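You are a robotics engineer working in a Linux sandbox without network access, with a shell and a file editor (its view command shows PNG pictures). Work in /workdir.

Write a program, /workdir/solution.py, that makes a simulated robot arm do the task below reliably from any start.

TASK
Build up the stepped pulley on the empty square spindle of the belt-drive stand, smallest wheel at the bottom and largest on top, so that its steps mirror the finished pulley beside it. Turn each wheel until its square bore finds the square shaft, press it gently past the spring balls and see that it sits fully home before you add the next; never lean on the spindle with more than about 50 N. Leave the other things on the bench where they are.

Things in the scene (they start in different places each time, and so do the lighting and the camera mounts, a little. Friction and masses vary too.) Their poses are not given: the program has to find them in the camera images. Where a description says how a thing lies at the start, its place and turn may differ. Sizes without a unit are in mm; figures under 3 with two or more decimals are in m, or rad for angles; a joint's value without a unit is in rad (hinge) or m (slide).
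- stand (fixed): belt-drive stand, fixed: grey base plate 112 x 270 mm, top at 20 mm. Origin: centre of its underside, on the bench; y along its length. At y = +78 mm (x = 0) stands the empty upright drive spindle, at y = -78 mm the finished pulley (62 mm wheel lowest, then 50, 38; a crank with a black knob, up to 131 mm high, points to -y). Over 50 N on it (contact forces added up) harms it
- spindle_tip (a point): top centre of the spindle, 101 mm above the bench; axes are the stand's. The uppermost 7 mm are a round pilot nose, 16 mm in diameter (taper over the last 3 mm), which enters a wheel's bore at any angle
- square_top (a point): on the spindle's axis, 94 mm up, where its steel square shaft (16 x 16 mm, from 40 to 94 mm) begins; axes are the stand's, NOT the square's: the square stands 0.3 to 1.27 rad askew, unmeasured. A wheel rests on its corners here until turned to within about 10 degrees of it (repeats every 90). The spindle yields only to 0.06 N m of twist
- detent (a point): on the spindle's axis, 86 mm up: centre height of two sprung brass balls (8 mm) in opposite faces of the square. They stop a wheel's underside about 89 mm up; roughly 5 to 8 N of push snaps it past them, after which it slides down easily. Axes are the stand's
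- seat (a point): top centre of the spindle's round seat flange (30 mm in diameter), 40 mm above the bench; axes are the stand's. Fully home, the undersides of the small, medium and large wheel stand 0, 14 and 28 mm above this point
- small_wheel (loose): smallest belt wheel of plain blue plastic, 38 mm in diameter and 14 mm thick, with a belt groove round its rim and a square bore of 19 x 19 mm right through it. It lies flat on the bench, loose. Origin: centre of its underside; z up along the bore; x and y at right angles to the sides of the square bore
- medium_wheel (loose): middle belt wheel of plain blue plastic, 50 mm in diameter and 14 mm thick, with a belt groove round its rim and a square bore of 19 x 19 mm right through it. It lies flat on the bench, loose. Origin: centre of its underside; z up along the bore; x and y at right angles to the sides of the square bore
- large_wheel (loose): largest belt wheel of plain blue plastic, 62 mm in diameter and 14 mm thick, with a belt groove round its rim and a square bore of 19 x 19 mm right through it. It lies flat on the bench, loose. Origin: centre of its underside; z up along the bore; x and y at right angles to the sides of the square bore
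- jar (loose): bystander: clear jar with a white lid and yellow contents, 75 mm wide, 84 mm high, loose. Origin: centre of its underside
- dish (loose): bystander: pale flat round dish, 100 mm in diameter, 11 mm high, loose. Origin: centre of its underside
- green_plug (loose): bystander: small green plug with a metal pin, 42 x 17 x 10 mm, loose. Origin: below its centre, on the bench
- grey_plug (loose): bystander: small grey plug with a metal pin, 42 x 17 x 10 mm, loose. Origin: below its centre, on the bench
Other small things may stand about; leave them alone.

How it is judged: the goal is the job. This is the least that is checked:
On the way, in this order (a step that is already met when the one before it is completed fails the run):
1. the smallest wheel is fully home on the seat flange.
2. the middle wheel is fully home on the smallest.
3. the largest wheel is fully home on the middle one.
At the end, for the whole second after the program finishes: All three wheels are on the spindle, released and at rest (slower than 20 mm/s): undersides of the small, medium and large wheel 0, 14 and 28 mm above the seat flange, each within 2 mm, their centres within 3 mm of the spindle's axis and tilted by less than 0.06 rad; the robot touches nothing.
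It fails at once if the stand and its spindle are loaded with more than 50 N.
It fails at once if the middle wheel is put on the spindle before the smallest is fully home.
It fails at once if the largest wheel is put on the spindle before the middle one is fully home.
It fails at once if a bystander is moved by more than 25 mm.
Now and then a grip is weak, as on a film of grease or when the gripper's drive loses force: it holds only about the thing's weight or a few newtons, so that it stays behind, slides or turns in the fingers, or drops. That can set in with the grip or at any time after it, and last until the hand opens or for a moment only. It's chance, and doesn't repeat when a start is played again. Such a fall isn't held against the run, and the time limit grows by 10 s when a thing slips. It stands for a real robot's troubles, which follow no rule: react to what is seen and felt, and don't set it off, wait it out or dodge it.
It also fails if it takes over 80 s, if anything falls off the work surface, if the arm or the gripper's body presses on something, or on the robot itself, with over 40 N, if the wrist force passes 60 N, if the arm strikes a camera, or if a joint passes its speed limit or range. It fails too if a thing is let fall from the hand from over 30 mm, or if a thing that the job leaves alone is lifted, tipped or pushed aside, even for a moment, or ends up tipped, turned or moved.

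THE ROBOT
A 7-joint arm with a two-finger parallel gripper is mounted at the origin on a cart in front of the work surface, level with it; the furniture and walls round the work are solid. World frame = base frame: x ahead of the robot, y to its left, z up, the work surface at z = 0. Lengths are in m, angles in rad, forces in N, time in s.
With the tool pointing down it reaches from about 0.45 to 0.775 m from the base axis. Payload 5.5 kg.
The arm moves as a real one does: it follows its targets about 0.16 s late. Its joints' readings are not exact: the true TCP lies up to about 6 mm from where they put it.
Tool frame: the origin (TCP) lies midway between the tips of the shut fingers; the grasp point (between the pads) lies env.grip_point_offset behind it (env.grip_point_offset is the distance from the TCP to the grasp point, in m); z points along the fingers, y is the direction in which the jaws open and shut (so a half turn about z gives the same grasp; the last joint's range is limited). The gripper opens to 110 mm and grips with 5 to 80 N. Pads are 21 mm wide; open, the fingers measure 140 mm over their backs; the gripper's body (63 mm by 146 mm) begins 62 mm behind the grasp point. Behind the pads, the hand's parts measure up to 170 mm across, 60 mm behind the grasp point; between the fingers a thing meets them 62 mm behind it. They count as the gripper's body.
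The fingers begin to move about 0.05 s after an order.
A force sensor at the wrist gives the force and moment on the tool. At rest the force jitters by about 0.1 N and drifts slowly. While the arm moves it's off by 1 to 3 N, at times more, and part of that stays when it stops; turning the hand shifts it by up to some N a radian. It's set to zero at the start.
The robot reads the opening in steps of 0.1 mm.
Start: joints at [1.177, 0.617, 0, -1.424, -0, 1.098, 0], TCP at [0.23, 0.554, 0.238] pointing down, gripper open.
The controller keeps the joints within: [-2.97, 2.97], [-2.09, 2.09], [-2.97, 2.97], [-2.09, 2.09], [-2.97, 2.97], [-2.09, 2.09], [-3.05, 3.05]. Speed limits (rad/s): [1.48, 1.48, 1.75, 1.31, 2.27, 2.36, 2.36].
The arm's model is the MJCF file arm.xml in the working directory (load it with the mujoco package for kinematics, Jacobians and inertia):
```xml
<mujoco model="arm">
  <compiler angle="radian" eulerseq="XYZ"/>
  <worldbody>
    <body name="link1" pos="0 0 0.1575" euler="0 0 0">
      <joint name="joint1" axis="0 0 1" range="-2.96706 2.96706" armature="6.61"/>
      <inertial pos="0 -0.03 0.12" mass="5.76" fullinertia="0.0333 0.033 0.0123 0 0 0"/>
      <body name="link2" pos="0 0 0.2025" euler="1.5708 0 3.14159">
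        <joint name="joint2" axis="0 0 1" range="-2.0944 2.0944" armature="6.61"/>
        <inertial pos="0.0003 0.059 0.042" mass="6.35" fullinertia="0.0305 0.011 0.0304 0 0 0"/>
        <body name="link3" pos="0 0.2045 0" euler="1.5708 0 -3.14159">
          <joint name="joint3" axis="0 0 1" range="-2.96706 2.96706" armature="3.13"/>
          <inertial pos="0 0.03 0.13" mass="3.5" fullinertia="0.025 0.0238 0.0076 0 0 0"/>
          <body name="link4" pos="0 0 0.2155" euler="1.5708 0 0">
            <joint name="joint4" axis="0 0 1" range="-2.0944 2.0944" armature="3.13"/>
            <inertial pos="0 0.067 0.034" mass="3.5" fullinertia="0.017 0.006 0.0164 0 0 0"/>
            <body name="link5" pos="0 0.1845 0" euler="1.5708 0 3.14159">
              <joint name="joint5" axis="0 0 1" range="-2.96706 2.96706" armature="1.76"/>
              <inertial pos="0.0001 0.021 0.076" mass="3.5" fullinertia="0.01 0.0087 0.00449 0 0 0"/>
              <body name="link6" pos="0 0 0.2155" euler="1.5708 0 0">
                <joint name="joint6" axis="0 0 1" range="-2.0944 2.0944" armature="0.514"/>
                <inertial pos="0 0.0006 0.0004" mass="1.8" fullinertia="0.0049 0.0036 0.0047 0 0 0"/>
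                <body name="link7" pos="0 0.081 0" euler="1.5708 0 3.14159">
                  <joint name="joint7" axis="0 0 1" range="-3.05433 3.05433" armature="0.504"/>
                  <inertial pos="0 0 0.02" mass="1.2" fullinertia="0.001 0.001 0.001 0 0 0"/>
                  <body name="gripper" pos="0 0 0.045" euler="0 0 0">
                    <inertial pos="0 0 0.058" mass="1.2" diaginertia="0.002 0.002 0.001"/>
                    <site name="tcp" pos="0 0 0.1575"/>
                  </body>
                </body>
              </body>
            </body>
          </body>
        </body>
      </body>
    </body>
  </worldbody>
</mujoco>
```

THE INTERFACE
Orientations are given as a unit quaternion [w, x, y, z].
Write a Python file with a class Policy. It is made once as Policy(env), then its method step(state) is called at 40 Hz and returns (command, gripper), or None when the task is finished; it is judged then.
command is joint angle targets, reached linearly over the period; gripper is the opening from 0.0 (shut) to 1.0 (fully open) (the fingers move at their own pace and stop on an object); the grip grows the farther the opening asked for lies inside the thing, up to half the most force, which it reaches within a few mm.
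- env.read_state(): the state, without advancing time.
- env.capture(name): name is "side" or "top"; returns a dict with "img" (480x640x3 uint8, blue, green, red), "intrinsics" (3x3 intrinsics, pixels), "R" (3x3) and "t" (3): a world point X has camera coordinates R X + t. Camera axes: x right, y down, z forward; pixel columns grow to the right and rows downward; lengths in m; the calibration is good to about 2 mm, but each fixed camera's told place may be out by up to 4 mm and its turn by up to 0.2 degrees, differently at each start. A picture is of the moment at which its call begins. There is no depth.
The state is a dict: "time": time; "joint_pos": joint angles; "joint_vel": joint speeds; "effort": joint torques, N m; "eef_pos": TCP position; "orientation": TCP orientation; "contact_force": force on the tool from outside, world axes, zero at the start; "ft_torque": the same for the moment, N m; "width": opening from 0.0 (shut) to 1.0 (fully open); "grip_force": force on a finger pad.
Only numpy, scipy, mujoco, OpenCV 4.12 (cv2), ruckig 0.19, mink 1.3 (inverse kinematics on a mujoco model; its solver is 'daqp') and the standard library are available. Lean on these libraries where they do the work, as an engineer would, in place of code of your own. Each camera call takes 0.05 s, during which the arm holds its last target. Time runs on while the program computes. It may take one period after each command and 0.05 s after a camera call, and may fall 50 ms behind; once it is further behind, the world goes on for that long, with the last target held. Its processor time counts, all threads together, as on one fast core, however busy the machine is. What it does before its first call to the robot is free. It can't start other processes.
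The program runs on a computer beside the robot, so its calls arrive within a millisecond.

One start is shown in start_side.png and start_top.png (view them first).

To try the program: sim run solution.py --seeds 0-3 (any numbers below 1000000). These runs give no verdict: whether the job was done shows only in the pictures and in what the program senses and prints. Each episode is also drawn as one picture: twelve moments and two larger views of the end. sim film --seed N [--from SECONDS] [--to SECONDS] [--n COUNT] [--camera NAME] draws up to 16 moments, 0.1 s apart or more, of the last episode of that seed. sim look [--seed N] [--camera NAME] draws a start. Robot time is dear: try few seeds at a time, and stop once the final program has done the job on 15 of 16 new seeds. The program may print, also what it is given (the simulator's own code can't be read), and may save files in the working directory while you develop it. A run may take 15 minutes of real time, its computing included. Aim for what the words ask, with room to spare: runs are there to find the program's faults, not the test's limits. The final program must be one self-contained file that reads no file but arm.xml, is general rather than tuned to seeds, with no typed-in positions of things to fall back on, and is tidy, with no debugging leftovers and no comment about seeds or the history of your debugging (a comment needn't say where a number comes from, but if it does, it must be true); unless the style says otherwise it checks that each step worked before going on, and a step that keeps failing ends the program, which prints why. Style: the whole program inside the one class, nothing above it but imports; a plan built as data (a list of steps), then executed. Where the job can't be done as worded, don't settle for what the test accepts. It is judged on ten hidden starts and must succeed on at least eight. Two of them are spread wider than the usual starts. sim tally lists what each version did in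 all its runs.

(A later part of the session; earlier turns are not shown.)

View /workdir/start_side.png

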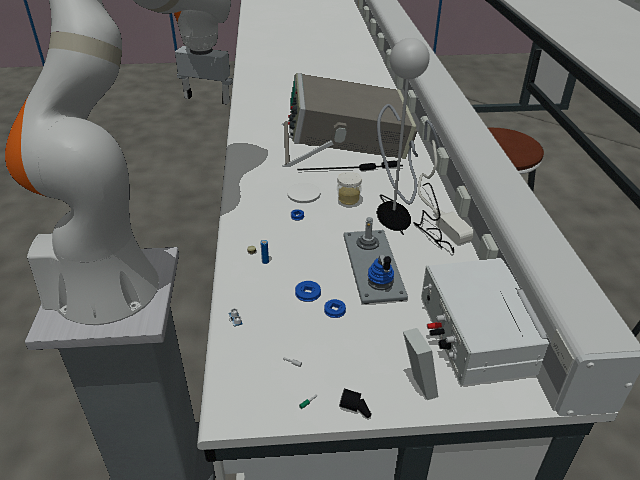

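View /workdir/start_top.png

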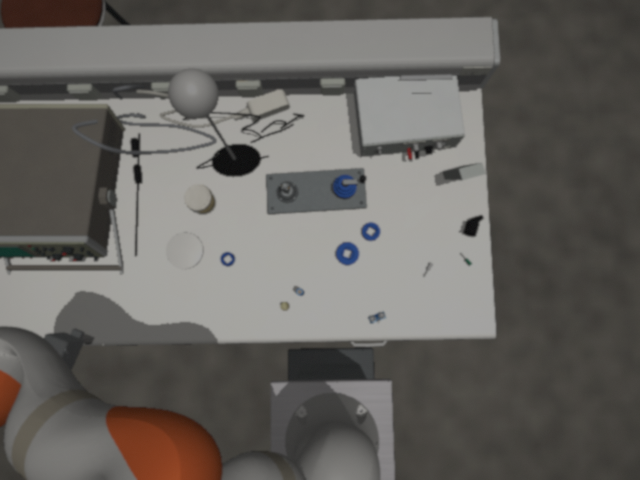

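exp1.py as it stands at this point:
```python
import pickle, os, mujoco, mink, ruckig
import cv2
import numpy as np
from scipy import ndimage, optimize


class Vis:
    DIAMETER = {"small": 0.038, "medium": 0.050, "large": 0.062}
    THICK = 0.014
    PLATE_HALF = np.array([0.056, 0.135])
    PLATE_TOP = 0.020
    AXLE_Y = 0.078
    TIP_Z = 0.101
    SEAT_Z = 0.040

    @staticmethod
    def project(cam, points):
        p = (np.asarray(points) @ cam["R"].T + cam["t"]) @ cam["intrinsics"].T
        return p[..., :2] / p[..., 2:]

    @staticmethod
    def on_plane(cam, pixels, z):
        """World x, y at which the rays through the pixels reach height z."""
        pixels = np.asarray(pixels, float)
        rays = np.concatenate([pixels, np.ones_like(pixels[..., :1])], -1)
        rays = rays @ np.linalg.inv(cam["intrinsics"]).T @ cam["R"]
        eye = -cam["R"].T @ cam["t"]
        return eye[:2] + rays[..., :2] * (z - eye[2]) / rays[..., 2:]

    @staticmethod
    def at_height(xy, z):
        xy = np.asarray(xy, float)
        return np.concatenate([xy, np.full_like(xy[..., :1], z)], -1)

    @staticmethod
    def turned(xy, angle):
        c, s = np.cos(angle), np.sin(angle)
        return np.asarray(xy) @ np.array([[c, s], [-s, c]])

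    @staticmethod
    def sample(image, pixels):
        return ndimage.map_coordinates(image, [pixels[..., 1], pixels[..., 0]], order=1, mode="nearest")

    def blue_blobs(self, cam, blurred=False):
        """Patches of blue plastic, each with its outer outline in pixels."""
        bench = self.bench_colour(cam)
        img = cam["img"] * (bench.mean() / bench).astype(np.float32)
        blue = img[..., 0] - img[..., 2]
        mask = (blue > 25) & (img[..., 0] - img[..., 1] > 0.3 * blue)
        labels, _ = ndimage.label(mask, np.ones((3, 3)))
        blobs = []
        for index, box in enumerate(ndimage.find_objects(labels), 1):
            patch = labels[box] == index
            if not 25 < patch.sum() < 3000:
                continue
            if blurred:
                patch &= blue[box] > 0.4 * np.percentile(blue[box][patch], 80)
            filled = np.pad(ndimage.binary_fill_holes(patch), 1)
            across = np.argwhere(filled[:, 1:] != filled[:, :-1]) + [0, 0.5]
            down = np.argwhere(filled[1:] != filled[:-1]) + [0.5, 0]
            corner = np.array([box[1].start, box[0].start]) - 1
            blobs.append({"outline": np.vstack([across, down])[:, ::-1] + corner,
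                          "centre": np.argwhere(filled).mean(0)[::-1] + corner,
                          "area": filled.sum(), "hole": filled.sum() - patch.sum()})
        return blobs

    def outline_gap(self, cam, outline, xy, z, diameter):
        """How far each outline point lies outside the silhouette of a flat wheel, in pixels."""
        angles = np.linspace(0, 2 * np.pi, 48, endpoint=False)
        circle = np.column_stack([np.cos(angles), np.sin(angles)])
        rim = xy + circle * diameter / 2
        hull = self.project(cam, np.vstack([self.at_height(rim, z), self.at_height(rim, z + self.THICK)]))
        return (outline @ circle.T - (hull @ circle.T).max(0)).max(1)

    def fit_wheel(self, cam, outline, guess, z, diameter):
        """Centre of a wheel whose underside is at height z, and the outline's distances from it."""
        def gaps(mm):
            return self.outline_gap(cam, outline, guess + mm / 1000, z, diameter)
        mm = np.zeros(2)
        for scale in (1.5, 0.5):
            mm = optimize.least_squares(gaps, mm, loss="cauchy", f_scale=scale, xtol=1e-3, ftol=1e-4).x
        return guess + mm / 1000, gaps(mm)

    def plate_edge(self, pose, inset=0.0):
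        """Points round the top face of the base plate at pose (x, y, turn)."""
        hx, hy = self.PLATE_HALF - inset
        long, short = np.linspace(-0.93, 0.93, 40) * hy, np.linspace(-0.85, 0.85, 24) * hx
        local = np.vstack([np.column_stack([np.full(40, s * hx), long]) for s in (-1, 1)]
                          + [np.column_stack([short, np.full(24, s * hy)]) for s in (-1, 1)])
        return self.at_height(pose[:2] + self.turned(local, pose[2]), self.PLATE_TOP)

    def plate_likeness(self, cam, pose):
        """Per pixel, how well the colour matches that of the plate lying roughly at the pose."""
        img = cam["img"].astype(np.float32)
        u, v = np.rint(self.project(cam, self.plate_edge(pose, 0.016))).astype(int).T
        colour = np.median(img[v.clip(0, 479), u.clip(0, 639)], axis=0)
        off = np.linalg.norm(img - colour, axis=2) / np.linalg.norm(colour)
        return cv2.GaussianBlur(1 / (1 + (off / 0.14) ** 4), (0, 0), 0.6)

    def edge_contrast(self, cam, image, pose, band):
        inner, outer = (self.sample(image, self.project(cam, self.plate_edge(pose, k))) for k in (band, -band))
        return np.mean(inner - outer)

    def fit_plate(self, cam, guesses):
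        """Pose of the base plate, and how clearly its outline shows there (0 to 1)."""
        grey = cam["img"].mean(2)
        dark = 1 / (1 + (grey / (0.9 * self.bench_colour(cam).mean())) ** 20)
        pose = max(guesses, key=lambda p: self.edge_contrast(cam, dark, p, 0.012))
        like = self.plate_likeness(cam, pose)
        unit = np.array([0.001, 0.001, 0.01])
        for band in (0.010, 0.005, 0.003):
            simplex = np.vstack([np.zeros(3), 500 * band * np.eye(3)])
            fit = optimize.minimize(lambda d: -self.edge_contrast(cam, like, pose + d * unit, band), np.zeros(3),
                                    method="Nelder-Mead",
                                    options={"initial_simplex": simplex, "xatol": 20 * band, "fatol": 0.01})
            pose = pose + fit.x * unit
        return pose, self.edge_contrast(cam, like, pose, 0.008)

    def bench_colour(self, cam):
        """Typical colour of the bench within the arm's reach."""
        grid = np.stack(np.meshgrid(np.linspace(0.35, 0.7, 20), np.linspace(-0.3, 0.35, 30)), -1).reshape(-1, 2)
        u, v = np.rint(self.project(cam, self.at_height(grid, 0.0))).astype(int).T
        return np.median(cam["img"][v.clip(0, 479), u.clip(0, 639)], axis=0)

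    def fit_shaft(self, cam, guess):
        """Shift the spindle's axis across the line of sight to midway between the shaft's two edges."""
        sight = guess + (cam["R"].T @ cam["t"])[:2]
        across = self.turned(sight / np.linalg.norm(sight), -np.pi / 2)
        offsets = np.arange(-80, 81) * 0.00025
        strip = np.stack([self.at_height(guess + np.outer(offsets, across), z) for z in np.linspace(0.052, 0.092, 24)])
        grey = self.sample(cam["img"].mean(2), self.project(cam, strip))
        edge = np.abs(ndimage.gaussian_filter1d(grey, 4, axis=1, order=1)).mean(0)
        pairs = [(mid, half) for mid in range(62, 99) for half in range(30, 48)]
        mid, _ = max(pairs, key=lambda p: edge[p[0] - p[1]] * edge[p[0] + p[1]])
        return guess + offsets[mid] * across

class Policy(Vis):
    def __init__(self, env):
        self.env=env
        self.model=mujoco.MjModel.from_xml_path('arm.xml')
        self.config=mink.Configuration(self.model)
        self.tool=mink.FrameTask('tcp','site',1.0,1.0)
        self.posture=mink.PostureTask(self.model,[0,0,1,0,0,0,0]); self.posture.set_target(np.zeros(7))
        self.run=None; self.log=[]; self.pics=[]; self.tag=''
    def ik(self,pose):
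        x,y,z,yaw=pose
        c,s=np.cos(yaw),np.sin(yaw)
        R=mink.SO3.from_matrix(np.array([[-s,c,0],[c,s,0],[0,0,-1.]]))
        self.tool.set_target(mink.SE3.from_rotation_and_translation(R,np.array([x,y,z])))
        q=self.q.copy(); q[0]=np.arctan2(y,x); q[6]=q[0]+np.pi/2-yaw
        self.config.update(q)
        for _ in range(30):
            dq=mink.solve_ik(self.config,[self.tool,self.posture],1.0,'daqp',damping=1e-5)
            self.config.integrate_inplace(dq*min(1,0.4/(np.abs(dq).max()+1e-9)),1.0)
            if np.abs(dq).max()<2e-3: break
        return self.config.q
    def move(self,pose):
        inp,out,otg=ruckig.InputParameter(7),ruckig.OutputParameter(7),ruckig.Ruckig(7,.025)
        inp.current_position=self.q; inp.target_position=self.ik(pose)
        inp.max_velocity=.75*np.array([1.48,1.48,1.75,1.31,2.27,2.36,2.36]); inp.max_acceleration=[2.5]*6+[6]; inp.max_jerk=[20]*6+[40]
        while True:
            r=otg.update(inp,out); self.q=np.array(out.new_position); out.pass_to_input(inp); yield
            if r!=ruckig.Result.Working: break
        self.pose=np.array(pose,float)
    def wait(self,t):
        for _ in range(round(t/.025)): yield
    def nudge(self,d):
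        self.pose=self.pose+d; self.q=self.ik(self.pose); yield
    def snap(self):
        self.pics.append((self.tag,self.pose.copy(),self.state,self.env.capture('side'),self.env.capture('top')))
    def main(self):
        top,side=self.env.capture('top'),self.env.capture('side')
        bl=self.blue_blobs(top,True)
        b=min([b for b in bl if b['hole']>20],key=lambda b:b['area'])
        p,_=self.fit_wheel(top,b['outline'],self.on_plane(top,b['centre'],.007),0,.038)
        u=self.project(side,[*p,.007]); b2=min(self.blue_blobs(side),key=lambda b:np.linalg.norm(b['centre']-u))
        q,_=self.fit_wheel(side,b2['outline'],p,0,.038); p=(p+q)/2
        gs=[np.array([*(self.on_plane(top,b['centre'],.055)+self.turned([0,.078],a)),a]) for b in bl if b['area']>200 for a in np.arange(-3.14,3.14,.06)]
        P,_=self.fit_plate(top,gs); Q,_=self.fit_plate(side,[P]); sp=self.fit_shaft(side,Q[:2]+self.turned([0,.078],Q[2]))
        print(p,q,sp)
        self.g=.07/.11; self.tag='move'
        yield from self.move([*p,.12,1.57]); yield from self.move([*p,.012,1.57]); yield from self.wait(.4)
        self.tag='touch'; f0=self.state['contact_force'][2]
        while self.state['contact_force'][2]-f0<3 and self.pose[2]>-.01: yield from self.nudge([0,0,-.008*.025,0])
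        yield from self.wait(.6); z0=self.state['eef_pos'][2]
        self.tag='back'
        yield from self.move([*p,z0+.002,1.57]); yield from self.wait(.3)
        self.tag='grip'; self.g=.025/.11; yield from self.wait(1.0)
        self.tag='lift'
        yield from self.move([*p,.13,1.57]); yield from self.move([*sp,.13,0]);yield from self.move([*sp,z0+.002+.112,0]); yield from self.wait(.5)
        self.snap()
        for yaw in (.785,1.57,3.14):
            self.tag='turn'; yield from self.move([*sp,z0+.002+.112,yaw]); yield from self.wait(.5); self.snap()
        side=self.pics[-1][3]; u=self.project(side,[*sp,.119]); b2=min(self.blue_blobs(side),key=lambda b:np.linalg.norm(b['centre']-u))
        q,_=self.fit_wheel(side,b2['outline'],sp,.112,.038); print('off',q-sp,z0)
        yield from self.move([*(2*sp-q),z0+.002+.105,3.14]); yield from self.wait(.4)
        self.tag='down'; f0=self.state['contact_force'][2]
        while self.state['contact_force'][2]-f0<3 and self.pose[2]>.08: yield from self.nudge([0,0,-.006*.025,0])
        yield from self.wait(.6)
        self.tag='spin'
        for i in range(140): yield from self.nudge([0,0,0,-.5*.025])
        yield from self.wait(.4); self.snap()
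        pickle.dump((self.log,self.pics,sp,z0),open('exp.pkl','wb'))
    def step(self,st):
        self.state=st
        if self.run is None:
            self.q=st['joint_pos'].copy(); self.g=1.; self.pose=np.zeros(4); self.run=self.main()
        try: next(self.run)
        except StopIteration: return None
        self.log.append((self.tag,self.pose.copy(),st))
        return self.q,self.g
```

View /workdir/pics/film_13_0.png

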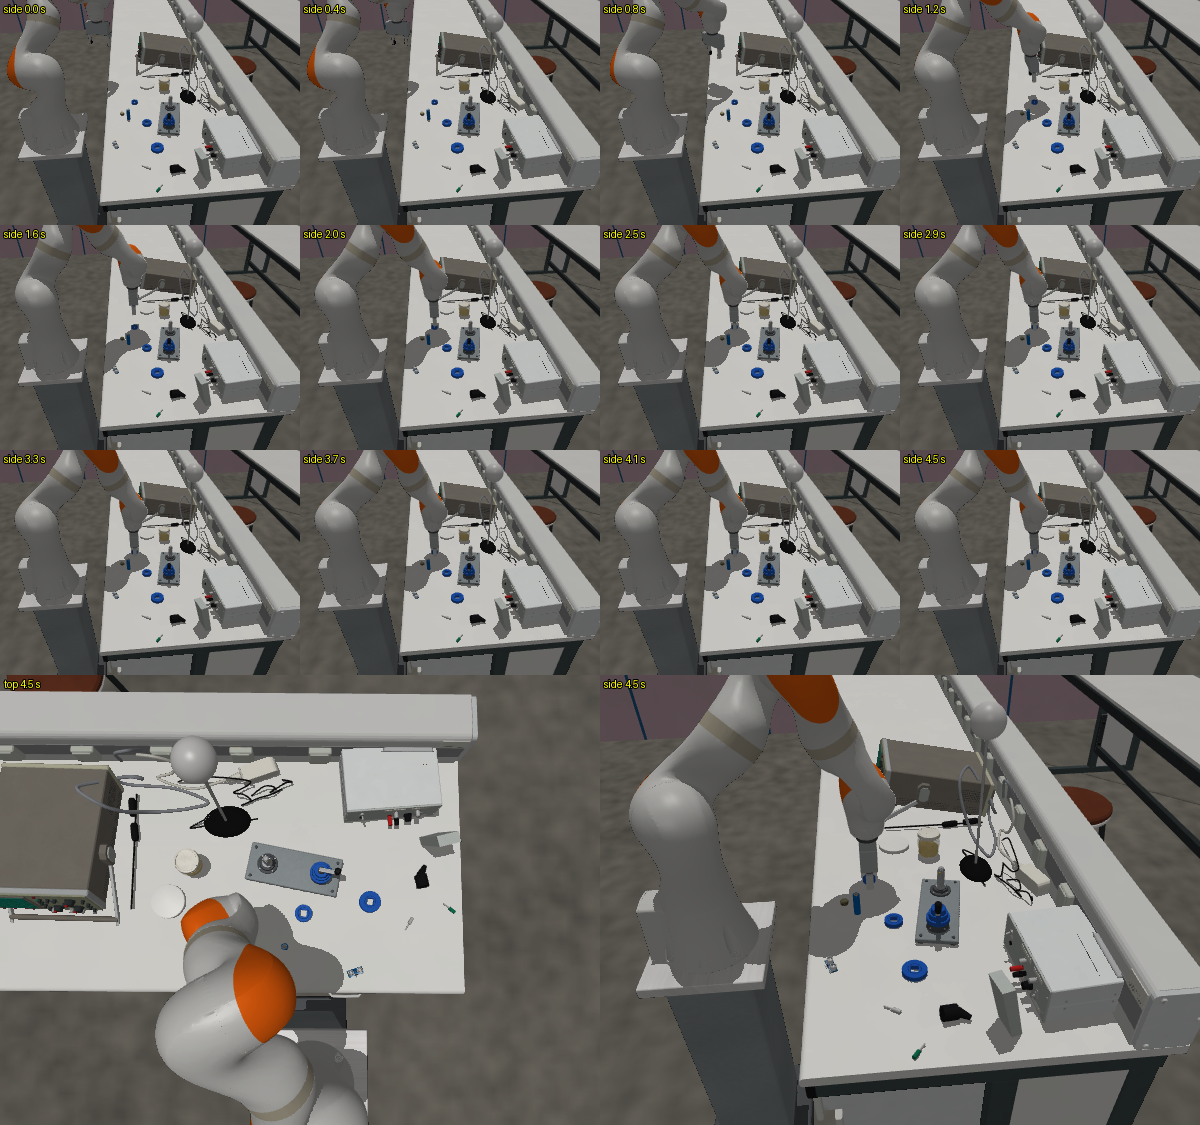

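```bash
cd /workdir; python - <<'E'
s=open('exp1.py').read()
s=s.replace("""-.008*.025,0])
        yield from self.wait(.6); z0=self.state['eef_pos'][2]""","""-.004*.025,0])
        z0=self.state['eef_pos'][2]; yield from self.nudge([0,0,z0+.001-self.pose[2],0]); yield from self.wait(.6)""")
s=s.replace("""-.006*.025,0])
        yield from self.wait(.6)""","""-.003*.025,0])
        yield from self.nudge([0,0,self.state['eef_pos'][2]-.0001-self.pose[2],0]); yield from self.wait(.6)""")
s=s.replace("        return self.q,self.g","        if len(self.log)%8==0 or np.linalg.norm(st['contact_force'])>20: pickle.dump((self.log,),open('explog.pkl','wb'))\n        return self.q,self.g")
s=s.replace("(self.tag,self.pose.copy(),st))","(self.tag,[*self.pose,st['time'],*st['eef_pos'],*st['contact_force'],*st['ft_torque'],st['width'],st['grip_force'],st['joint_pos'][6]]))")
open('exp1.py','w').write(s)
E
cat > show.py <<'E'
import pickle,sys,numpy as np
L=pickle.load(open(sys.argv[1],'rb'))[0]; t0,t1,k=float(sys.argv[2]),float(sys.argv[3]),int(sys.argv[4])
for tag,r in [x for x in L if t0<=x[1][4]<=t1][::k]:
    r=np.array(r); print('%-8s %6.2f cmd %7.2f %7.2f %7.2f %5.2f  at %7.2f %7.2f %7.2f F %5.1f %5.1f %5.1f T %6.3f %6.3f %6.3f w %5.1f g %4.1f'%(tag[:8],r[4],*r[:3]*1000,r[3],*r[5:8]*1000,*r[8:14],r[14]*110,r[15]))
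E
sim run exp1.py --seeds 0; python show.py explog.pkl 0 40 5
```

```text
seed 0: ran (26.73 s, 0.08 s of it while the program computed)
  peaks (forces smoothed over 0.04 s; joint_speed as a share of its limit): {'wrist_N': 12.96, 'joint_speed': 0.75}
  printed:
    [0.42363422 0.22634218] [0.4211331  0.22679416] [0.62013705 0.12786132]
    off [-0.00113242  0.00583757] -0.0010685076479198651
seed 0 drawn, picture: /workdir/pics/film_14_0.png
1 run
move       0.00 cmd    0.00    0.00    0.00  0.00  at  230.23  554.10  237.51 F   0.0   0.0   0.0 T -0.002 -0.002 -0.003 w 110.0 g  0.0
move       0.31 cmd    0.00    0.00    0.00  0.00  at  230.37  554.02  237.55 F  -0.5   0.4   0.1 T  0.015  0.026 -0.001 w  93.1 g  0.0
move       0.43 cmd    0.00    0.00    0.00  0.00  at  234.33  551.15  236.26 F  -2.1   1.4   2.0 T  0.110  0.128  0.012 w  71.7 g  0.0
move       0.56 cmd    0.00    0.00    0.00  0.00  at  250.56  537.32  227.15 F  -2.4   3.6   0.2 T  0.140  0.125  0.014 w  70.1 g  0.0
move       0.68 cmd    0.00    0.00    0.00  0.00  at  281.64  507.43  210.41 F  -2.7   2.8   0.8 T  0.140  0.081  0.020 w  70.0 g  0.0
move       0.81 cmd    0.00    0.00    0.00  0.00  at  325.00  461.36  191.56 F   0.4   0.6  -0.6 T  0.084 -0.090  0.029 w  70.0 g  0.0
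move       0.93 cmd    0.00    0.00    0.00  0.00  at  369.77  402.34  172.92 F   5.6  -2.1  -2.3 T -0.029 -0.239  0.025 w  70.0 g  0.0
move       1.06 cmd    0.00    0.00    0.00  0.00  at  403.24  339.52  155.11 F   7.9  -3.2  -0.1 T -0.195 -0.361  0.036 w  70.0 g  0.0
move       1.18 cmd    0.00    0.00    0.00  0.00  at  419.07  285.31  138.55 F   8.5  -8.0  -0.5 T -0.315 -0.324  0.051 w  70.0 g  0.0
move       1.31 cmd    0.00    0.00    0.00  0.00  at  422.88  248.64  126.30 F   5.0  -8.3  -2.1 T -0.394 -0.245  0.061 w  70.0 g  0.0
move       1.43 cmd  423.63  226.34  120.00  1.57  at  423.46  232.17  121.46 F   6.8  -8.6  -0.9 T -0.319 -0.214  0.060 w  70.0 g  0.0
move       1.56 cmd  423.63  226.34  120.00  1.57  at  423.94  227.86  119.71 F   5.9  -6.6   0.9 T -0.245 -0.194  0.065 w  70.0 g  0.0
move       1.68 cmd  423.63  226.34  120.00  1.57  at  425.16  227.46  111.57 F   6.2  -6.5   2.2 T -0.231 -0.212  0.071 w  70.0 g  0.0
move       1.81 cmd  423.63  226.34  120.00  1.57  at  426.56  227.97   89.43 F   6.4  -5.6   0.9 T -0.210 -0.225  0.079 w  70.0 g  0.0
move       1.93 cmd  423.63  226.34  120.00  1.57  at  426.04  227.64   57.78 F   8.0  -6.2  -0.2 T -0.212 -0.228  0.074 w  70.0 g  0.0
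move       2.06 cmd  423.63  226.34  120.00  1.57  at  424.43  226.77   30.59 F   6.6  -6.4  -2.1 T -0.217 -0.195  0.069 w  70.0 g  0.0
move       2.18 cmd  423.63  226.34   12.00  1.57  at  423.63  226.35   17.10 F   6.0  -6.2  -1.6 T -0.220 -0.223  0.074 w  70.0 g  0.0
move       2.31 cmd  423.63  226.34   12.00  1.57  at  423.58  226.31   13.17 F   6.4  -6.0  -0.2 T -0.220 -0.218  0.080 w  70.0 g  0.0
move       2.43 cmd  423.63  226.34   12.00  1.57  at  423.62  226.33   12.27 F   6.5  -6.4  -0.4 T -0.218 -0.213  0.074 w  70.0 g  0.0
touch      2.56 cmd  423.63  226.34   11.80  1.57  at  423.63  226.34   12.06 F   6.5  -6.4  -0.1 T -0.219 -0.220  0.075 w  70.0 g  0.0
touch      2.68 cmd  423.63  226.34   11.30  1.57  at  423.64  226.35   11.88 F   6.5  -6.5  -0.1 T -0.216 -0.211  0.079 w  70.0 g  0.0
touch      2.81 cmd  423.63  226.34   10.80  1.57  at  423.64  226.34   11.48 F   6.6  -6.3  -0.1 T -0.219 -0.220  0.079 w  70.0 g  0.0
touch      2.93 cmd  423.63  226.34   10.30  1.57  at  423.64  226.34   11.01 F   6.7  -6.4  -0.1 T -0.222 -0.222  0.079 w  70.0 g  0.0
touch      3.06 cmd  423.63  226.34    9.80  1.57  at  423.64  226.34   10.51 F   6.7  -6.4  -0.1 T -0.208 -0.221  0.077 w  70.0 g  0.0
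touch      3.18 cmd  423.63  226.34    9.30  1.57  at  423.64  226.34   10.01 F   6.7  -6.5  -0.2 T -0.211 -0.218  0.080 w  70.0 g  0.0
touch      3.31 cmd  423.63  226.34    8.80  1.57  at  423.64  226.34    9.51 F   6.8  -6.5  -0.2 T -0.224 -0.219  0.079 w  70.0 g  0.0
touch      3.43 cmd  423.63  226.34    8.30  1.57  at  423.64  226.34    9.01 F   6.5  -6.4   0.0 T -0.217 -0.218  0.078 w  70.0 g  0.0
touch      3.56 cmd  423.63  226.34    7.80  1.57  at  423.64  226.35    8.51 F   6.5  -6.5  -0.0 T -0.209 -0.212  0.083 w  70.0 g  0.0
touch      3.68 cmd  423.63  226.34    7.30  1.57  at  423.63  226.34    8.01 F   6.5  -6.3  -0.0 T -0.205 -0.218  0.072 w  70.0 g  0.0
touch      3.81 cmd  423.63  226.34    6.80  1.57  at  423.64  226.34    7.51 F   6.5  -6.4  -0.3 T -0.215 -0.219  0.075 w  70.0 g  0.0
touch      3.93 cmd  423.63  226.34    6.30  1.57  at  423.64  226.34    7.01 F   6.3  -6.3  -0.3 T -0.210 -0.214  0.073 w  70.0 g  0.0
touch      4.06 cmd  423.63  226.34    5.80  1.57  at  423.64  226.34    6.51 F   6.5  -6.3   0.2 T -0.206 -0.224  0.088 w  70.0 g  0.0
touch      4.18 cmd  423.63  226.34    5.30  1.57  at  423.64  226.34    6.01 F   6.6  -6.5  -0.1 T -0.213 -0.209  0.077 w  70.0 g  0.0
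touch      4.31 cmd  423.63  226.34    4.80  1.57  at  423.64  226.34    5.51 F   6.7  -6.3  -0.2 T -0.208 -0.218  0.078 w  70.0 g  0.0
touch      4.43 cmd  423.63  226.34    4.30  1.57  at  423.64  226.34    5.01 F   6.4  -6.2  -0.1 T -0.207 -0.217  0.073 w  70.0 g  0.0
touch      4.56 cmd  423.63  226.34    3.80  1.57  at  423.64  226.34    4.51 F   6.7  -6.1  -0.1 T -0.224 -0.219  0.083 w  70.0 g  0.0
touch      4.68 cmd  423.63  226.34    3.30  1.57  at  423.64  226.35    4.01 F   6.3  -6.7   0.2 T -0.216 -0.217  0.071 w  70.0 g  0.0
touch      4.81 cmd  423.63  226.34    2.80  1.57  at  423.64  226.34    3.51 F   6.4  -6.6   0.0 T -0.214 -0.214  0.081 w  70.0 g  0.0
touch      4.93 cmd  423.63  226.34    2.30  1.57  at  423.64  226.34    3.01 F   6.7  -6.1  -0.1 T -0.211 -0.211  0.080 w  70.0 g  0.0
touch      5.06 cmd  423.63  226.34    1.80  1.57  at  423.64  226.34    2.51 F   6.5  -6.5  -0.2 T -0.204 -0.211  0.070 w  70.0 g  0.0
touch      5.18 cmd  423.63  226.34    1.30  1.57  at  423.64  226.34    2.01 F   6.5  -6.6  -0.2 T -0.233 -0.213  0.072 w  70.0 g  0.0
touch      5.31 cmd  423.63  226.34    0.80  1.57  at  423.64  226.34    1.51 F   6.6  -6.6  -0.2 T -0.214 -0.217  0.083 w  70.0 g  0.0
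touch      5.43 cmd  423.63  226.34    0.30  1.57  at  423.64  226.34    1.01 F   6.5  -6.3  -0.1 T -0.218 -0.214  0.078 w  70.0 g  0.0
touch      5.56 cmd  423.63  226.34   -0.20  1.57  at  423.64  226.34    0.51 F   6.7  -6.4   0.2 T -0.218 -0.228  0.085 w  70.0 g  0.0
touch      5.68 cmd  423.63  226.34   -0.70  1.57  at  423.64  226.34    0.01 F   6.7  -6.3   0.2 T -0.219 -0.213  0.071 w  70.0 g  0.0
touch      5.81 cmd  423.63  226.34   -1.20  1.57  at  423.64  226.34   -0.49 F   6.7  -6.2   0.0 T -0.213 -0.219  0.068 w  70.0 g  0.0
touch      5.93 cmd  423.63  226.34   -1.70  1.57  at  423.64  226.34   -0.99 F   6.8  -6.2   0.1 T -0.210 -0.216  0.064 w  70.0 g  0.0
touch      6.06 cmd  423.63  226.34   -0.07  1.57  at  423.62  226.34   -0.92 F   6.7  -6.3  -0.2 T -0.205 -0.221  0.072 w  70.0 g  0.0
touch      6.18 cmd  423.63  226.34   -0.07  1.57  at  423.65  226.35   -0.33 F   6.5  -6.4   0.2 T -0.212 -0.219  0.074 w  70.0 g  0.0
touch      6.31 cmd  423.63  226.34   -0.07  1.57  at  423.64  226.35   -0.13 F   6.5  -6.4  -0.2 T -0.220 -0.217  0.073 w  70.0 g  0.0
touch      6.43 cmd  423.63  226.34   -0.07  1.57  at  423.64  226.34   -0.08 F   6.6  -6.4  -0.1 T -0.209 -0.224  0.073 w  70.0 g  0.0
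touch      6.56 cmd  423.63  226.34   -0.07  1.57  at  423.64  226.34   -0.07 F   6.7  -6.5  -0.3 T -0.217 -0.224  0.071 w  70.0 g  0.0
back       6.68 cmd  423.63  226.34   -0.07  1.57  at  423.63  226.34   -0.04 F   6.9  -6.4  -0.3 T -0.208 -0.224  0.073 w  70.0 g  0.0
back       6.81 cmd  423.63  226.34    0.93  1.57  at  423.64  226.34    0.50 F   6.7  -6.6  -0.1 T -0.223 -0.222  0.068 w  70.0 g  0.0
back       6.93 cmd  423.63  226.34    0.93  1.57  at  423.65  226.35    0.83 F   6.5  -6.2   0.0 T -0.208 -0.215  0.074 w  70.0 g  0.0
grip       7.06 cmd  423.63  226.34    0.93  1.57  at  423.64  226.34    0.91 F   6.6  -6.3  -0.2 T -0.213 -0.210  0.079 w  70.0 g  0.0
grip       7.18 cmd  423.63  226.34    0.93  1.57  at  423.64  226.34    0.93 F   6.4  -6.2  -0.1 T -0.219 -0.218  0.075 w  53.1 g  0.0
grip       7.31 cmd  423.63  226.34    0.93  1.57  at  423.64  226.34    0.93 F   6.6  -6.3  -0.4 T -0.209 -0.214  0.079 w  36.8 g 40.0
grip       7.43 cmd  423.63  226.34    0.93  1.57  at  423.63  226.34    0.93 F   6.6  -6.3  -0.3 T -0.212 -0.209  0.064 w  36.8 g 40.0
grip       7.56 cmd  423.63  226.34    0.93  1.57  at  423.63  226.34    0.93 F   6.6  -6.3  -0.3 T -0.206 -0.217  0.070 w  36.8 g 40.0
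grip       7.68 cmd  423.63  226.34    0.93  1.57  at  423.63  226.34    0.93 F   6.5  -6.3  -0.3 T -0.214 -0.211  0.078 w  36.8 g 40.0
grip       7.81 cmd  423.63  226.34    0.93  1.57  at  423.63  226.34    0.93 F   6.6  -6.3  -0.5 T -0.211 -0.223  0.077 w  36.8 g 40.0
grip       7.93 cmd  423.63  226.34    0.93  1.57  at  423.63  226.34    0.93 F   6.7  -6.2  -0.4 T -0.212 -0.215  0.083 w  36.8 g 40.0
lift       8.06 cmd  423.63  226.34    0.93  1.57  at  423.63  226.34    0.93 F   6.6  -6.3  -0.4 T -0.208 -0.222  0.074 w  36.8 g 40.0
lift       8.18 cmd  423.63  226.34    0.93  1.57  at  423.56  226.30    1.03 F   6.6  -6.2  -0.8 T -0.214 -0.214  0.081 w  36.8 g 40.0
lift       8.31 cmd  423.63  226.34    0.93  1.57  at  423.43  226.24    4.82 F   6.2  -6.8  -2.4 T -0.228 -0.206  0.071 w  36.8 g 40.0
lift       8.43 cmd  423.63  226.34    0.93  1.57  at  424.54  226.83   21.14 F   5.4  -7.3  -2.9 T -0.214 -0.209  0.077 w  36.8 g 40.0
lift       8.56 cmd  423.63  226.34    0.93  1.57  at  426.84  228.06   52.20 F   6.9  -7.3  -1.3 T -0.197 -0.235  0.080 w  36.8 g 40.0
lift       8.68 cmd  423.63  226.34    0.93  1.57  at  427.68  228.50   88.02 F   7.1  -7.1   0.3 T -0.203 -0.242  0.079 w  36.8 g 40.0
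lift       8.81 cmd  423.63  226.34    0.93  1.57  at  426.19  227.70  114.43 F   6.9  -6.2   1.5 T -0.227 -0.214  0.072 w  36.8 g 40.0
lift       8.93 cmd  423.63  226.34  130.00  1.57  at  424.59  226.84  126.00 F   5.4  -6.4   1.2 T -0.228 -0.196  0.076 w  36.8 g 40.0
lift       9.06 cmd  423.63  226.34  130.00  1.57  at  424.75  225.35  128.43 F   4.6  -5.9   0.6 T -0.150 -0.129  0.090 w  36.8 g 40.0
lift       9.18 cmd  423.63  226.34  130.00  1.57  at  432.14  218.81  125.95 F   4.5  -7.2  -0.6 T -0.222 -0.091  0.103 w  36.8 g 40.0
lift       9.31 cmd  423.63  226.34  130.00  1.57  at  453.50  210.92  124.70 F   5.1  -9.3  -1.8 T -0.258 -0.162  0.114 w  36.8 g 40.0
lift       9.43 cmd  423.63  226.34  130.00  1.57  at  484.50  203.47  126.66 F   6.4  -8.6   1.0 T -0.326 -0.213  0.127 w  36.8 g 40.0
lift       9.56 cmd  423.63  226.34  130.00  1.57  at  517.94  194.26  129.92 F   6.6 -12.0  -0.8 T -0.385 -0.188  0.130 w  36.8 g 40.0
lift       9.68 cmd  423.63  226.34  130.00  1.57  at  551.22  182.57  133.67 F   5.6 -13.8   0.6 T -0.449 -0.135  0.136 w  36.8 g 40.0
lift       9.81 cmd  423.63  226.34  130.00  1.57  at  582.94  168.13  137.28 F   3.3 -14.7  -0.0 T -0.491 -0.129  0.131 w  36.8 g 40.0
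lift       9.93 cmd  423.63  226.34  130.00  1.57  at  606.41  149.99  136.75 F   2.3 -15.2  -0.5 T -0.569 -0.136  0.119 w  36.8 g 40.0
lift      10.06 cmd  620.14  127.86  130.00  0.00  at  616.54  134.84  132.49 F   2.1 -16.6  -0.9 T -0.667 -0.083  0.123 w  36.8 g 40.0
lift      10.18 cmd  620.14  127.86  130.00  0.00  at  619.22  129.44  130.04 F   0.5 -16.2   0.2 T -0.595 -0.020  0.147 w  36.8 g 40.0
lift      10.31 cmd  620.14  127.86  130.00  0.00  at  620.01  128.23  124.57 F   0.2 -16.8   0.2 T -0.559  0.010  0.147 w  36.8 g 40.0
lift      10.43 cmd  620.14  127.86  112.93  0.00  at  620.21  127.97  117.12 F   0.5 -16.0  -1.1 T -0.558 -0.005  0.147 w  36.8 g 40.0
lift      10.56 cmd  620.14  127.86  112.93  0.00  at  620.11  127.88  113.91 F   0.2 -16.1  -0.5 T -0.560  0.001  0.144 w  36.8 g 40.0
lift      10.68 cmd  620.14  127.86  112.93  0.00  at  620.12  127.87  113.15 F   0.4 -16.2  -0.1 T -0.557 -0.005  0.150 w  36.8 g 40.0
lift      10.81 cmd  620.14  127.86  112.93  0.00  at  620.13  127.86  112.98 F   0.1 -16.2  -0.1 T -0.551  0.007  0.158 w  36.8 g 40.0
turn      11.03 cmd  620.14  127.86  112.93  0.00  at  620.13  127.86  112.93 F   0.1 -16.2  -0.1 T -0.557  0.002  0.149 w  36.8 g 40.0
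turn      11.16 cmd  620.14  127.86  112.93  0.00  at  620.13  127.86  112.92 F  -0.1 -16.0  -0.2 T -0.553 -0.004  0.147 w  36.8 g 40.0
turn      11.28 cmd  620.14  127.86  112.93  0.00  at  620.13  127.86  112.92 F  -0.0 -16.2  -0.2 T -0.545  0.007  0.135 w  36.8 g 40.0
turn      11.41 cmd  620.14  127.86  112.93  0.00  at  620.13  127.86  112.93 F   1.6 -16.9  -1.2 T -0.536 -0.031  0.139 w  36.8 g 40.0
turn      11.53 cmd  620.14  127.86  112.93  0.00  at  620.13  127.86  112.92 F   2.1 -16.0  -0.7 T -0.526 -0.067  0.141 w  36.8 g 40.0
turn      11.66 cmd  620.14  127.86  112.93  0.00  at  620.13  127.86  112.92 F   4.0 -15.3   0.6 T -0.506 -0.120  0.146 w  36.8 g 40.0
turn      11.78 cmd  620.14  127.86  112.93  0.00  at  620.13  127.86  112.92 F   5.0 -14.3   0.0 T -0.459 -0.159  0.151 w  36.8 g 40.0
turn      11.91 cmd  620.14  127.86  112.93  0.79  at  620.13  127.86  112.92 F   5.7 -13.0   0.2 T -0.438 -0.170  0.144 w  36.8 g 40.0
turn      12.03 cmd  620.14  127.86  112.93  0.79  at  620.13  127.86  112.92 F   5.3 -13.1  -0.5 T -0.427 -0.175  0.140 w  36.8 g 40.0
turn      12.16 cmd  620.14  127.86  112.93  0.79  at  620.13  127.86  112.92 F   5.4 -12.5  -0.3 T -0.433 -0.184  0.130 w  36.8 g 40.0
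turn      12.28 cmd  620.14  127.86  112.93  0.79  at  620.13  127.86  112.93 F   5.4 -12.6  -0.3 T -0.426 -0.163  0.127 w  36.8 g 40.0
turn      12.41 cmd  620.14  127.86  112.93  0.79  at  620.13  127.87  112.92 F   5.2 -12.5  -0.3 T -0.431 -0.174  0.120 w  36.8 g 40.0
turn      12.63 cmd  620.14  127.86  112.93  0.79  at  620.13  127.86  112.92 F   5.3 -12.4  -0.0 T -0.425 -0.169  0.128 w  36.8 g 40.0
turn      12.76 cmd  620.14  127.86  112.93  0.79  at  620.13  127.86  112.92 F   5.3 -12.4   0.0 T -0.428 -0.184  0.120 w  36.8 g 40.0
turn      12.88 cmd  620.14  127.86  112.93  0.79  at  620.13  127.86  112.92 F   5.2 -11.6  -0.1 T -0.405 -0.189  0.106 w  36.8 g 40.0
turn      13.01 cmd  620.14  127.86  112.93  0.79  at  620.13  127.86  112.92 F   6.6 -11.9  -0.2 T -0.370 -0.209  0.107 w  36.8 g 40.0
turn      13.13 cmd  620.14  127.86  112.93  0.79  at  620.13  127.86  112.92 F   6.7  -9.4   0.4 T -0.315 -0.217  0.103 w  36.8 g 40.0
turn      13.26 cmd  620.14  127.86  112.93  0.79  at  620.13  127.86  112.92 F   6.6  -7.2  -0.1 T -0.276 -0.216  0.099 w  36.8 g 40.0
turn      13.38 cmd  620.14  127.86  112.93  0.79  at  620.13  127.86  112.92 F   6.9  -6.8  -0.5 T -0.230 -0.222  0.092 w  36.8 g 40.0
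turn      13.51 cmd  620.14  127.86  112.93  1.57  at  620.13  127.86  112.92 F   6.5  -6.1  -0.2 T -0.215 -0.202  0.075 w  36.8 g 40.0
turn      13.63 cmd  620.14  127.86  112.93  1.57  at  620.13  127.86  112.92 F   6.5  -6.4  -0.2 T -0.225 -0.226  0.082 w  36.8 g 40.0
turn      13.76 cmd  620.14  127.86  112.93  1.57  at  620.13  127.86  112.93 F   6.6  -6.4  -0.2 T -0.219 -0.232  0.080 w  36.8 g 40.0
turn      13.88 cmd  620.14  127.86  112.93  1.57  at  620.13  127.86  112.93 F   6.7  -6.5  -0.4 T -0.218 -0.222  0.079 w  36.8 g 40.0
turn      14.11 cmd  620.14  127.86  112.93  1.57  at  620.13  127.86  112.92 F   6.6  -6.3  -0.1 T -0.217 -0.215  0.072 w  36.8 g 40.0
turn      14.23 cmd  620.14  127.86  112.93  1.57  at  620.13  127.86  112.92 F   6.4  -6.2  -0.2 T -0.222 -0.205  0.071 w  36.8 g 40.0
turn      14.36 cmd  620.14  127.86  112.93  1.57  at  620.13  127.86  112.92 F   6.4  -6.0  -0.3 T -0.200 -0.214  0.046 w  36.8 g 40.0
turn      14.48 cmd  620.14  127.86  112.93  1.57  at  620.13  127.86  112.92 F   5.8  -4.3   0.3 T -0.153 -0.199  0.054 w  36.8 g 40.0
turn      14.61 cmd  620.14  127.86  112.93  1.57  at  620.13  127.86  112.92 F   5.4  -3.8   0.4 T -0.118 -0.170  0.039 w  36.8 g 40.0
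turn      14.73 cmd  620.14  127.86  112.93  1.57  at  620.13  127.86  112.92 F   3.8  -2.4   0.2 T -0.068 -0.124  0.045 w  36.8 g 40.0
turn      14.86 cmd  620.14  127.86  112.93  1.57  at  620.13  127.86  112.92 F   1.7  -1.4  -1.0 T -0.041 -0.077  0.009 w  36.8 g 40.0
turn      14.98 cmd  620.14  127.86  112.93  1.57  at  620.13  127.86  112.92 F   0.2   0.0  -0.7 T -0.006 -0.017  0.003 w  36.8 g 40.0
turn      15.11 cmd  620.14  127.86  112.93  1.57  at  620.13  127.86  112.93 F  -1.2   1.0   0.6 T -0.008  0.030  0.003 w  36.8 g 40.0
turn      15.23 cmd  620.14  127.86  112.93  1.57  at  620.13  127.86  112.92 F  -1.8   0.5  -0.6 T  0.007  0.080  0.009 w  36.8 g 40.0
turn      15.36 cmd  620.14  127.86  112.93  3.14  at  620.13  127.86  112.92 F  -2.7  -0.3  -0.5 T -0.002  0.112  0.001 w  36.8 g 40.0
turn      15.48 cmd  620.14  127.86  112.93  3.14  at  620.13  127.86  112.92 F  -3.5   0.1   0.1 T  0.009  0.118  0.001 w  36.8 g 40.0
turn      15.61 cmd  620.14  127.86  112.93  3.14  at  620.13  127.86  112.92 F  -3.2  -0.1  -0.2 T  0.005  0.124  0.006 w  36.8 g 40.0
turn      15.73 cmd  620.14  127.86  112.93  3.14  at  620.13  127.86  112.92 F  -3.1   0.1  -0.1 T -0.006  0.122 -0.006 w  36.8 g 40.0
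turn      15.86 cmd  620.14  127.86  112.93  3.14  at  620.13  127.86  112.92 F  -3.1   0.0  -0.2 T -0.001  0.117 -0.004 w  36.8 g 40.0
turn      16.08 cmd  620.14  127.86  112.93  3.14  at  620.14  127.73  112.75 F  -3.0   0.3   0.3 T  0.028  0.130 -0.006 w  36.8 g 40.0
turn      16.21 cmd  620.14  127.86  112.93  3.14  at  620.66  125.55  110.11 F  -3.1  -0.3  -0.4 T  0.004  0.116 -0.012 w  36.8 g 40.0
turn      16.33 cmd  621.27  122.02  105.93  3.14  at  621.07  122.99  107.10 F  -3.2  -0.2  -0.4 T -0.015  0.112 -0.005 w  36.8 g 40.0
turn      16.46 cmd  621.27  122.02  105.93  3.14  at  621.21  122.24  106.19 F  -3.3  -0.1  -0.1 T -0.003  0.117 -0.003 w  36.8 g 40.0
turn      16.58 cmd  621.27  122.02  105.93  3.14  at  621.25  122.07  105.98 F  -3.2   0.1  -0.1 T -0.001  0.115 -0.008 w  36.8 g 40.0
down      16.71 cmd  621.27  122.02  105.63  3.14  at  621.26  122.03  105.93 F  -3.1   0.3  -0.0 T  0.016  0.127 -0.005 w  36.8 g 40.0
down      16.83 cmd  621.27  122.02  105.26  3.14  at  621.27  122.03  105.73 F  -3.2   0.2  -0.3 T  0.009  0.121  0.001 w  36.8 g 40.0
down      16.96 cmd  621.27  122.02  104.88  3.14  at  621.26  122.02  105.39 F  -3.2  -0.0  -0.2 T -0.009  0.117  0.001 w  36.8 g 40.0
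down      17.08 cmd  621.27  122.02  104.51  3.14  at  621.26  122.02  105.03 F  -3.1   0.0   0.1 T  0.005  0.116 -0.019 w  36.8 g 40.0
down      17.21 cmd  621.27  122.02  104.13  3.14  at  621.26  122.02  104.66 F  -3.1   0.1  -0.2 T  0.001  0.116 -0.001 w  36.8 g 40.0
down      17.33 cmd  621.27  122.02  103.76  3.14  at  621.26  122.03  104.28 F  -3.2   0.0  -0.3 T -0.007  0.123 -0.008 w  36.8 g 40.0
down      17.46 cmd  621.27  122.02  103.38  3.14  at  621.27  122.02  103.91 F  -3.3   0.0  -0.3 T -0.006  0.116 -0.016 w  36.8 g 40.0
down      17.58 cmd  621.27  122.02  103.01  3.14  at  621.27  122.03  103.53 F  -3.3  -0.0  -0.3 T -0.008  0.126 -0.006 w  36.8 g 40.0
down      17.71 cmd  621.27  122.02  102.63  3.14  at  621.26  122.03  103.16 F  -3.6  -0.1  -0.3 T -0.004  0.125 -0.009 w  36.8 g 40.0
down      17.83 cmd  621.27  122.02  102.26  3.14  at  621.27  122.02  102.78 F  -3.4   0.2  -0.3 T -0.003  0.128 -0.008 w  36.8 g 40.0
down      17.96 cmd  621.27  122.02  101.88  3.14  at  621.27  122.02  102.41 F  -3.3   0.2  -0.2 T -0.005  0.123 -0.012 w  36.8 g 40.0
down      18.08 cmd  621.27  122.02  101.51  3.14  at  621.26  122.02  102.03 F  -3.1   0.2  -0.3 T -0.001  0.127 -0.005 w  36.8 g 40.0
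down      18.21 cmd  621.27  122.02  101.13  3.14  at  621.26  122.02  101.66 F  -3.5   0.1  -0.3 T  0.006  0.118  0.001 w  36.8 g 40.0
down      18.33 cmd  621.27  122.02  100.76  3.14  at  621.27  122.02  101.28 F  -3.1  -0.1  -0.0 T -0.006  0.121 -0.008 w  36.8 g 40.0
down      18.46 cmd  621.27  122.02  100.38  3.14  at  621.26  122.03  100.91 F  -3.3  -0.1  -0.0 T -0.004  0.112 -0.012 w  36.8 g 40.0
down      18.58 cmd  621.27  122.02  100.01  3.14  at  621.26  122.03  100.53 F  -3.2  -0.0   0.1 T -0.008  0.114 -0.016 w  36.8 g 40.0
down      18.71 cmd  621.27  122.02   99.63  3.14  at  621.26  122.02  100.16 F  -3.2   0.2   0.0 T  0.003  0.123 -0.000 w  36.8 g 40.0
down      18.83 cmd  621.27  122.02   99.26  3.14  at  621.26  122.03   99.78 F  -3.4   0.3   0.0 T -0.002  0.125 -0.005 w  36.8 g 40.0
down      18.96 cmd  621.27  122.02   98.88  3.14  at  621.26  122.02   99.41 F  -3.1  -0.0  -0.1 T -0.009  0.111 -0.008 w  36.8 g 40.0
down      19.08 cmd  621.27  122.02   98.51  3.14  at  621.26  122.03   99.03 F  -3.3  -0.1  -0.2 T -0.011  0.119 -0.015 w  36.8 g 40.0
down      19.21 cmd  621.27  122.02   98.13  3.14  at  621.27  122.03   98.66 F  -3.2   0.1   0.1 T  0.016  0.098 -0.006 w  36.8 g 40.0
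down      19.33 cmd  621.27  122.02   97.76  3.14  at  621.31  122.05   98.32 F  -3.0   0.4   0.5 T  0.082  0.030 -0.007 w  36.8 g 40.0
down      19.46 cmd  621.27  122.02   97.38  3.14  at  621.37  122.10   97.97 F  -2.2   1.2   0.1 T  0.225 -0.126 -0.009 w  36.8 g 40.0
down      19.58 cmd  621.27  122.02   97.01  3.14  at  621.41  122.14   97.61 F  -1.5   1.6   0.3 T  0.292 -0.184 -0.005 w  36.8 g 40.0
down      19.71 cmd  621.27  122.02   96.63  3.14  at  621.43  122.17   97.25 F  -1.6   1.8   0.7 T  0.333 -0.231 -0.013 w  36.8 g 40.0
down      19.83 cmd  621.27  122.02   96.26  3.14  at  621.45  122.18   96.88 F  -1.5   1.9   0.6 T  0.364 -0.265 -0.006 w  36.8 g 40.0
down      19.96 cmd  621.27  122.02   95.88  3.14  at  621.46  122.19   96.52 F  -1.3   2.0   0.9 T  0.391 -0.273 -0.004 w  36.8 g 40.0
down      20.08 cmd  621.27  122.02   95.51  3.14  at  621.47  122.20   96.14 F  -1.3   2.2   0.6 T  0.415 -0.291 -0.005 w  36.8 g 40.0
down      20.21 cmd  621.27  122.02   95.13  3.14  at  621.48  122.21   95.77 F  -1.2   2.3   0.8 T  0.428 -0.310 -0.010 w  36.8 g 40.0
down      20.33 cmd  621.27  122.02   94.76  3.14  at  621.49  122.22   95.40 F  -1.0   2.3   0.8 T  0.452 -0.333 -0.012 w  36.8 g 40.0
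down      20.46 cmd  621.27  122.02   94.38  3.14  at  621.50  122.23   95.04 F  -0.9   2.3   0.8 T  0.460 -0.333 -0.011 w  36.8 g 40.0
down      20.58 cmd  621.27  122.02   94.01  3.14  at  621.50  122.23   94.66 F  -0.7   2.4   0.8 T  0.471 -0.357 -0.011 w  36.8 g 40.0
down      20.71 cmd  621.27  122.02   93.63  3.14  at  621.51  122.24   94.29 F  -0.7   2.5   0.5 T  0.477 -0.369 -0.028 w  36.8 g 40.0
down      20.83 cmd  621.27  122.02   93.94  3.14  at  621.53  122.23   93.98 F  -1.6   2.0   4.3 T  0.415 -0.245 -0.005 w  36.8 g 40.0
down      20.96 cmd  621.27  122.02   93.94  3.14  at  621.51  122.23   93.99 F  -1.3   2.2   2.3 T  0.448 -0.262 -0.001 w  36.8 g 40.0
down      21.08 cmd  621.27  122.02   93.94  3.14  at  621.50  122.23   94.05 F  -1.3   2.2   1.5 T  0.451 -0.287 -0.001 w  36.8 g 40.0
down      21.21 cmd  621.27  122.02   93.94  3.14  at  621.50  122.23   94.07 F  -1.3   2.3   1.3 T  0.437 -0.298 -0.009 w  36.8 g 40.0
down      21.33 cmd  621.27  122.02   93.94  3.14  at  621.50  122.23   94.07 F  -1.0   2.3   1.4 T  0.456 -0.302 -0.007 w  36.8 g 40.0
spin      21.46 cmd  621.27  122.02   93.94  3.11  at  621.50  122.23   94.08 F  -1.2   2.4   1.4 T  0.443 -0.292  0.000 w  36.8 g 40.0
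spin      21.58 cmd  621.27  122.02   93.94  3.05  at  621.46  122.27   94.07 F  -2.1   3.2   1.8 T  0.556 -0.172  0.007 w  36.8 g 40.0
spin      21.71 cmd  621.27  122.02   93.94  2.99  at  621.46  122.27   94.09 F  -1.7   2.6   2.3 T  0.536 -0.173  0.008 w  36.8 g 40.0
spin      21.83 cmd  621.27  122.02   93.94  2.93  at  621.49  122.25   94.11 F  -0.1   2.8   3.1 T  0.487 -0.202  0.019 w  36.8 g 40.0
spin      21.96 cmd  621.27  122.02   93.94  2.86  at  621.50  122.23   94.12 F   0.0   2.8   3.2 T  0.420 -0.241  0.014 w  36.8 g 40.0
spin      22.08 cmd  621.27  122.02   93.94  2.80  at  621.51  122.22   94.14 F   0.6   1.7   3.7 T  0.387 -0.268  0.010 w  36.8 g 40.0
spin      22.21 cmd  621.27  122.02   93.94  2.74  at  621.52  122.20   94.14 F   0.9   1.8   3.1 T  0.345 -0.256  0.007 w  36.8 g 40.0
spin      22.33 cmd  621.27  122.02   93.94  2.68  at  621.51  122.17   94.14 F   1.7   1.8   3.9 T  0.272 -0.254  0.005 w  36.8 g 40.0
spin      22.46 cmd  621.27  122.02   93.94  2.61  at  621.49  122.15   94.14 F   1.0   1.4   4.0 T  0.202 -0.201  0.015 w  36.8 g 40.0
spin      22.58 cmd  621.27  122.02   93.94  2.55  at  621.48  122.11   94.14 F   1.0   0.5   4.5 T  0.127 -0.152  0.016 w  36.8 g 40.0
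spin      22.71 cmd  621.27  122.02   93.94  2.49  at  621.46  122.09   94.14 F   2.2   0.2   4.7 T  0.102 -0.143  0.027 w  36.8 g 40.0
spin      22.83 cmd  621.27  122.02   93.94  2.43  at  621.46  122.10   94.14 F   2.6   0.5   4.4 T  0.113 -0.113  0.026 w  36.8 g 40.0
spin      22.96 cmd  621.27  122.02   93.94  2.36  at  621.44  122.11   94.14 F   1.6   0.3   4.4 T  0.137 -0.082  0.022 w  36.8 g 40.0
spin      23.08 cmd  621.27  122.02   93.94  2.30  at  621.42  122.13   94.14 F   1.9  -0.1   5.3 T  0.156 -0.037  0.030 w  36.8 g 40.0
spin      23.21 cmd  621.27  122.02   93.94  2.24  at  621.40  122.14   94.14 F   2.4   0.2   5.1 T  0.194 -0.029  0.033 w  36.8 g 40.0
spin      23.33 cmd  621.27  122.02   93.94  2.18  at  621.40  122.17   94.14 F   3.2   0.1   5.1 T  0.249 -0.047  0.040 w  36.8 g 40.0
spin      23.46 cmd  621.27  122.02   93.94  2.11  at  621.40  122.21   94.14 F   3.5  -0.2   5.2 T  0.337 -0.053  0.038 w  36.8 g 40.0
spin      23.58 cmd  621.27  122.02   93.94  2.05  at  621.41  122.24   94.14 F   4.8   0.1   4.8 T  0.387 -0.108  0.044 w  36.8 g 40.0
spin      23.71 cmd  621.27  122.02   93.94  1.99  at  621.42  122.27   94.14 F   3.9  -0.4   5.0 T  0.425 -0.139  0.049 w  36.8 g 40.0
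spin      23.83 cmd  621.27  122.02   93.94  1.93  at  621.42  122.29   94.14 F   5.8  -0.3   4.5 T  0.470 -0.189  0.055 w  36.8 g 40.0
spin      23.96 cmd  621.27  122.02   93.94  1.86  at  621.43  122.30   94.14 F   6.3  -0.7   4.1 T  0.467 -0.216  0.063 w  36.8 g 40.0
spin      24.08 cmd  621.27  122.02   93.94  1.80  at  621.44  122.31   94.13 F   6.0  -0.7   3.6 T  0.476 -0.289  0.061 w  36.8 g 40.0
spin      24.21 cmd  621.27  122.02   93.94  1.74  at  621.44  122.32   94.12 F   6.4  -1.2   3.6 T  0.527 -0.322  0.080 w  36.8 g 40.0
spin      24.33 cmd  621.27  122.02   93.94  1.68  at  621.43  122.35   94.11 F   6.6  -1.7   3.2 T  0.536 -0.353  0.074 w  36.8 g 40.0
spin      24.46 cmd  621.27  122.02   93.94  1.61  at  621.43  122.37   94.07 F   6.9  -1.9   1.5 T  0.584 -0.446  0.073 w  36.8 g 40.0
spin      24.58 cmd  621.27  122.02   93.94  1.55  at  621.44  122.39   94.03 F   8.4  -1.6   1.1 T  0.557 -0.583  0.085 w  36.8 g 40.0
spin      24.71 cmd  621.27  122.02   93.94  1.49  at  621.46  122.36   94.08 F   7.4  -2.9   1.9 T  0.505 -0.518  0.080 w  36.8 g 40.0
spin      24.83 cmd  621.27  122.02   93.94  1.43  at  621.51  122.31   94.11 F   8.5  -3.5   2.1 T  0.371 -0.602  0.088 w  36.8 g 40.0
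spin      24.96 cmd  621.27  122.02   93.94  1.39  at  621.53  122.31   94.13 F   8.3  -4.0   2.9 T  0.336 -0.601  0.104 w  36.8 g 40.0
spin      25.08 cmd  621.27  122.02   93.94  1.39  at  621.54  122.29   94.15 F   8.5  -4.7   2.8 T  0.294 -0.587  0.097 w  36.8 g 40.0
```

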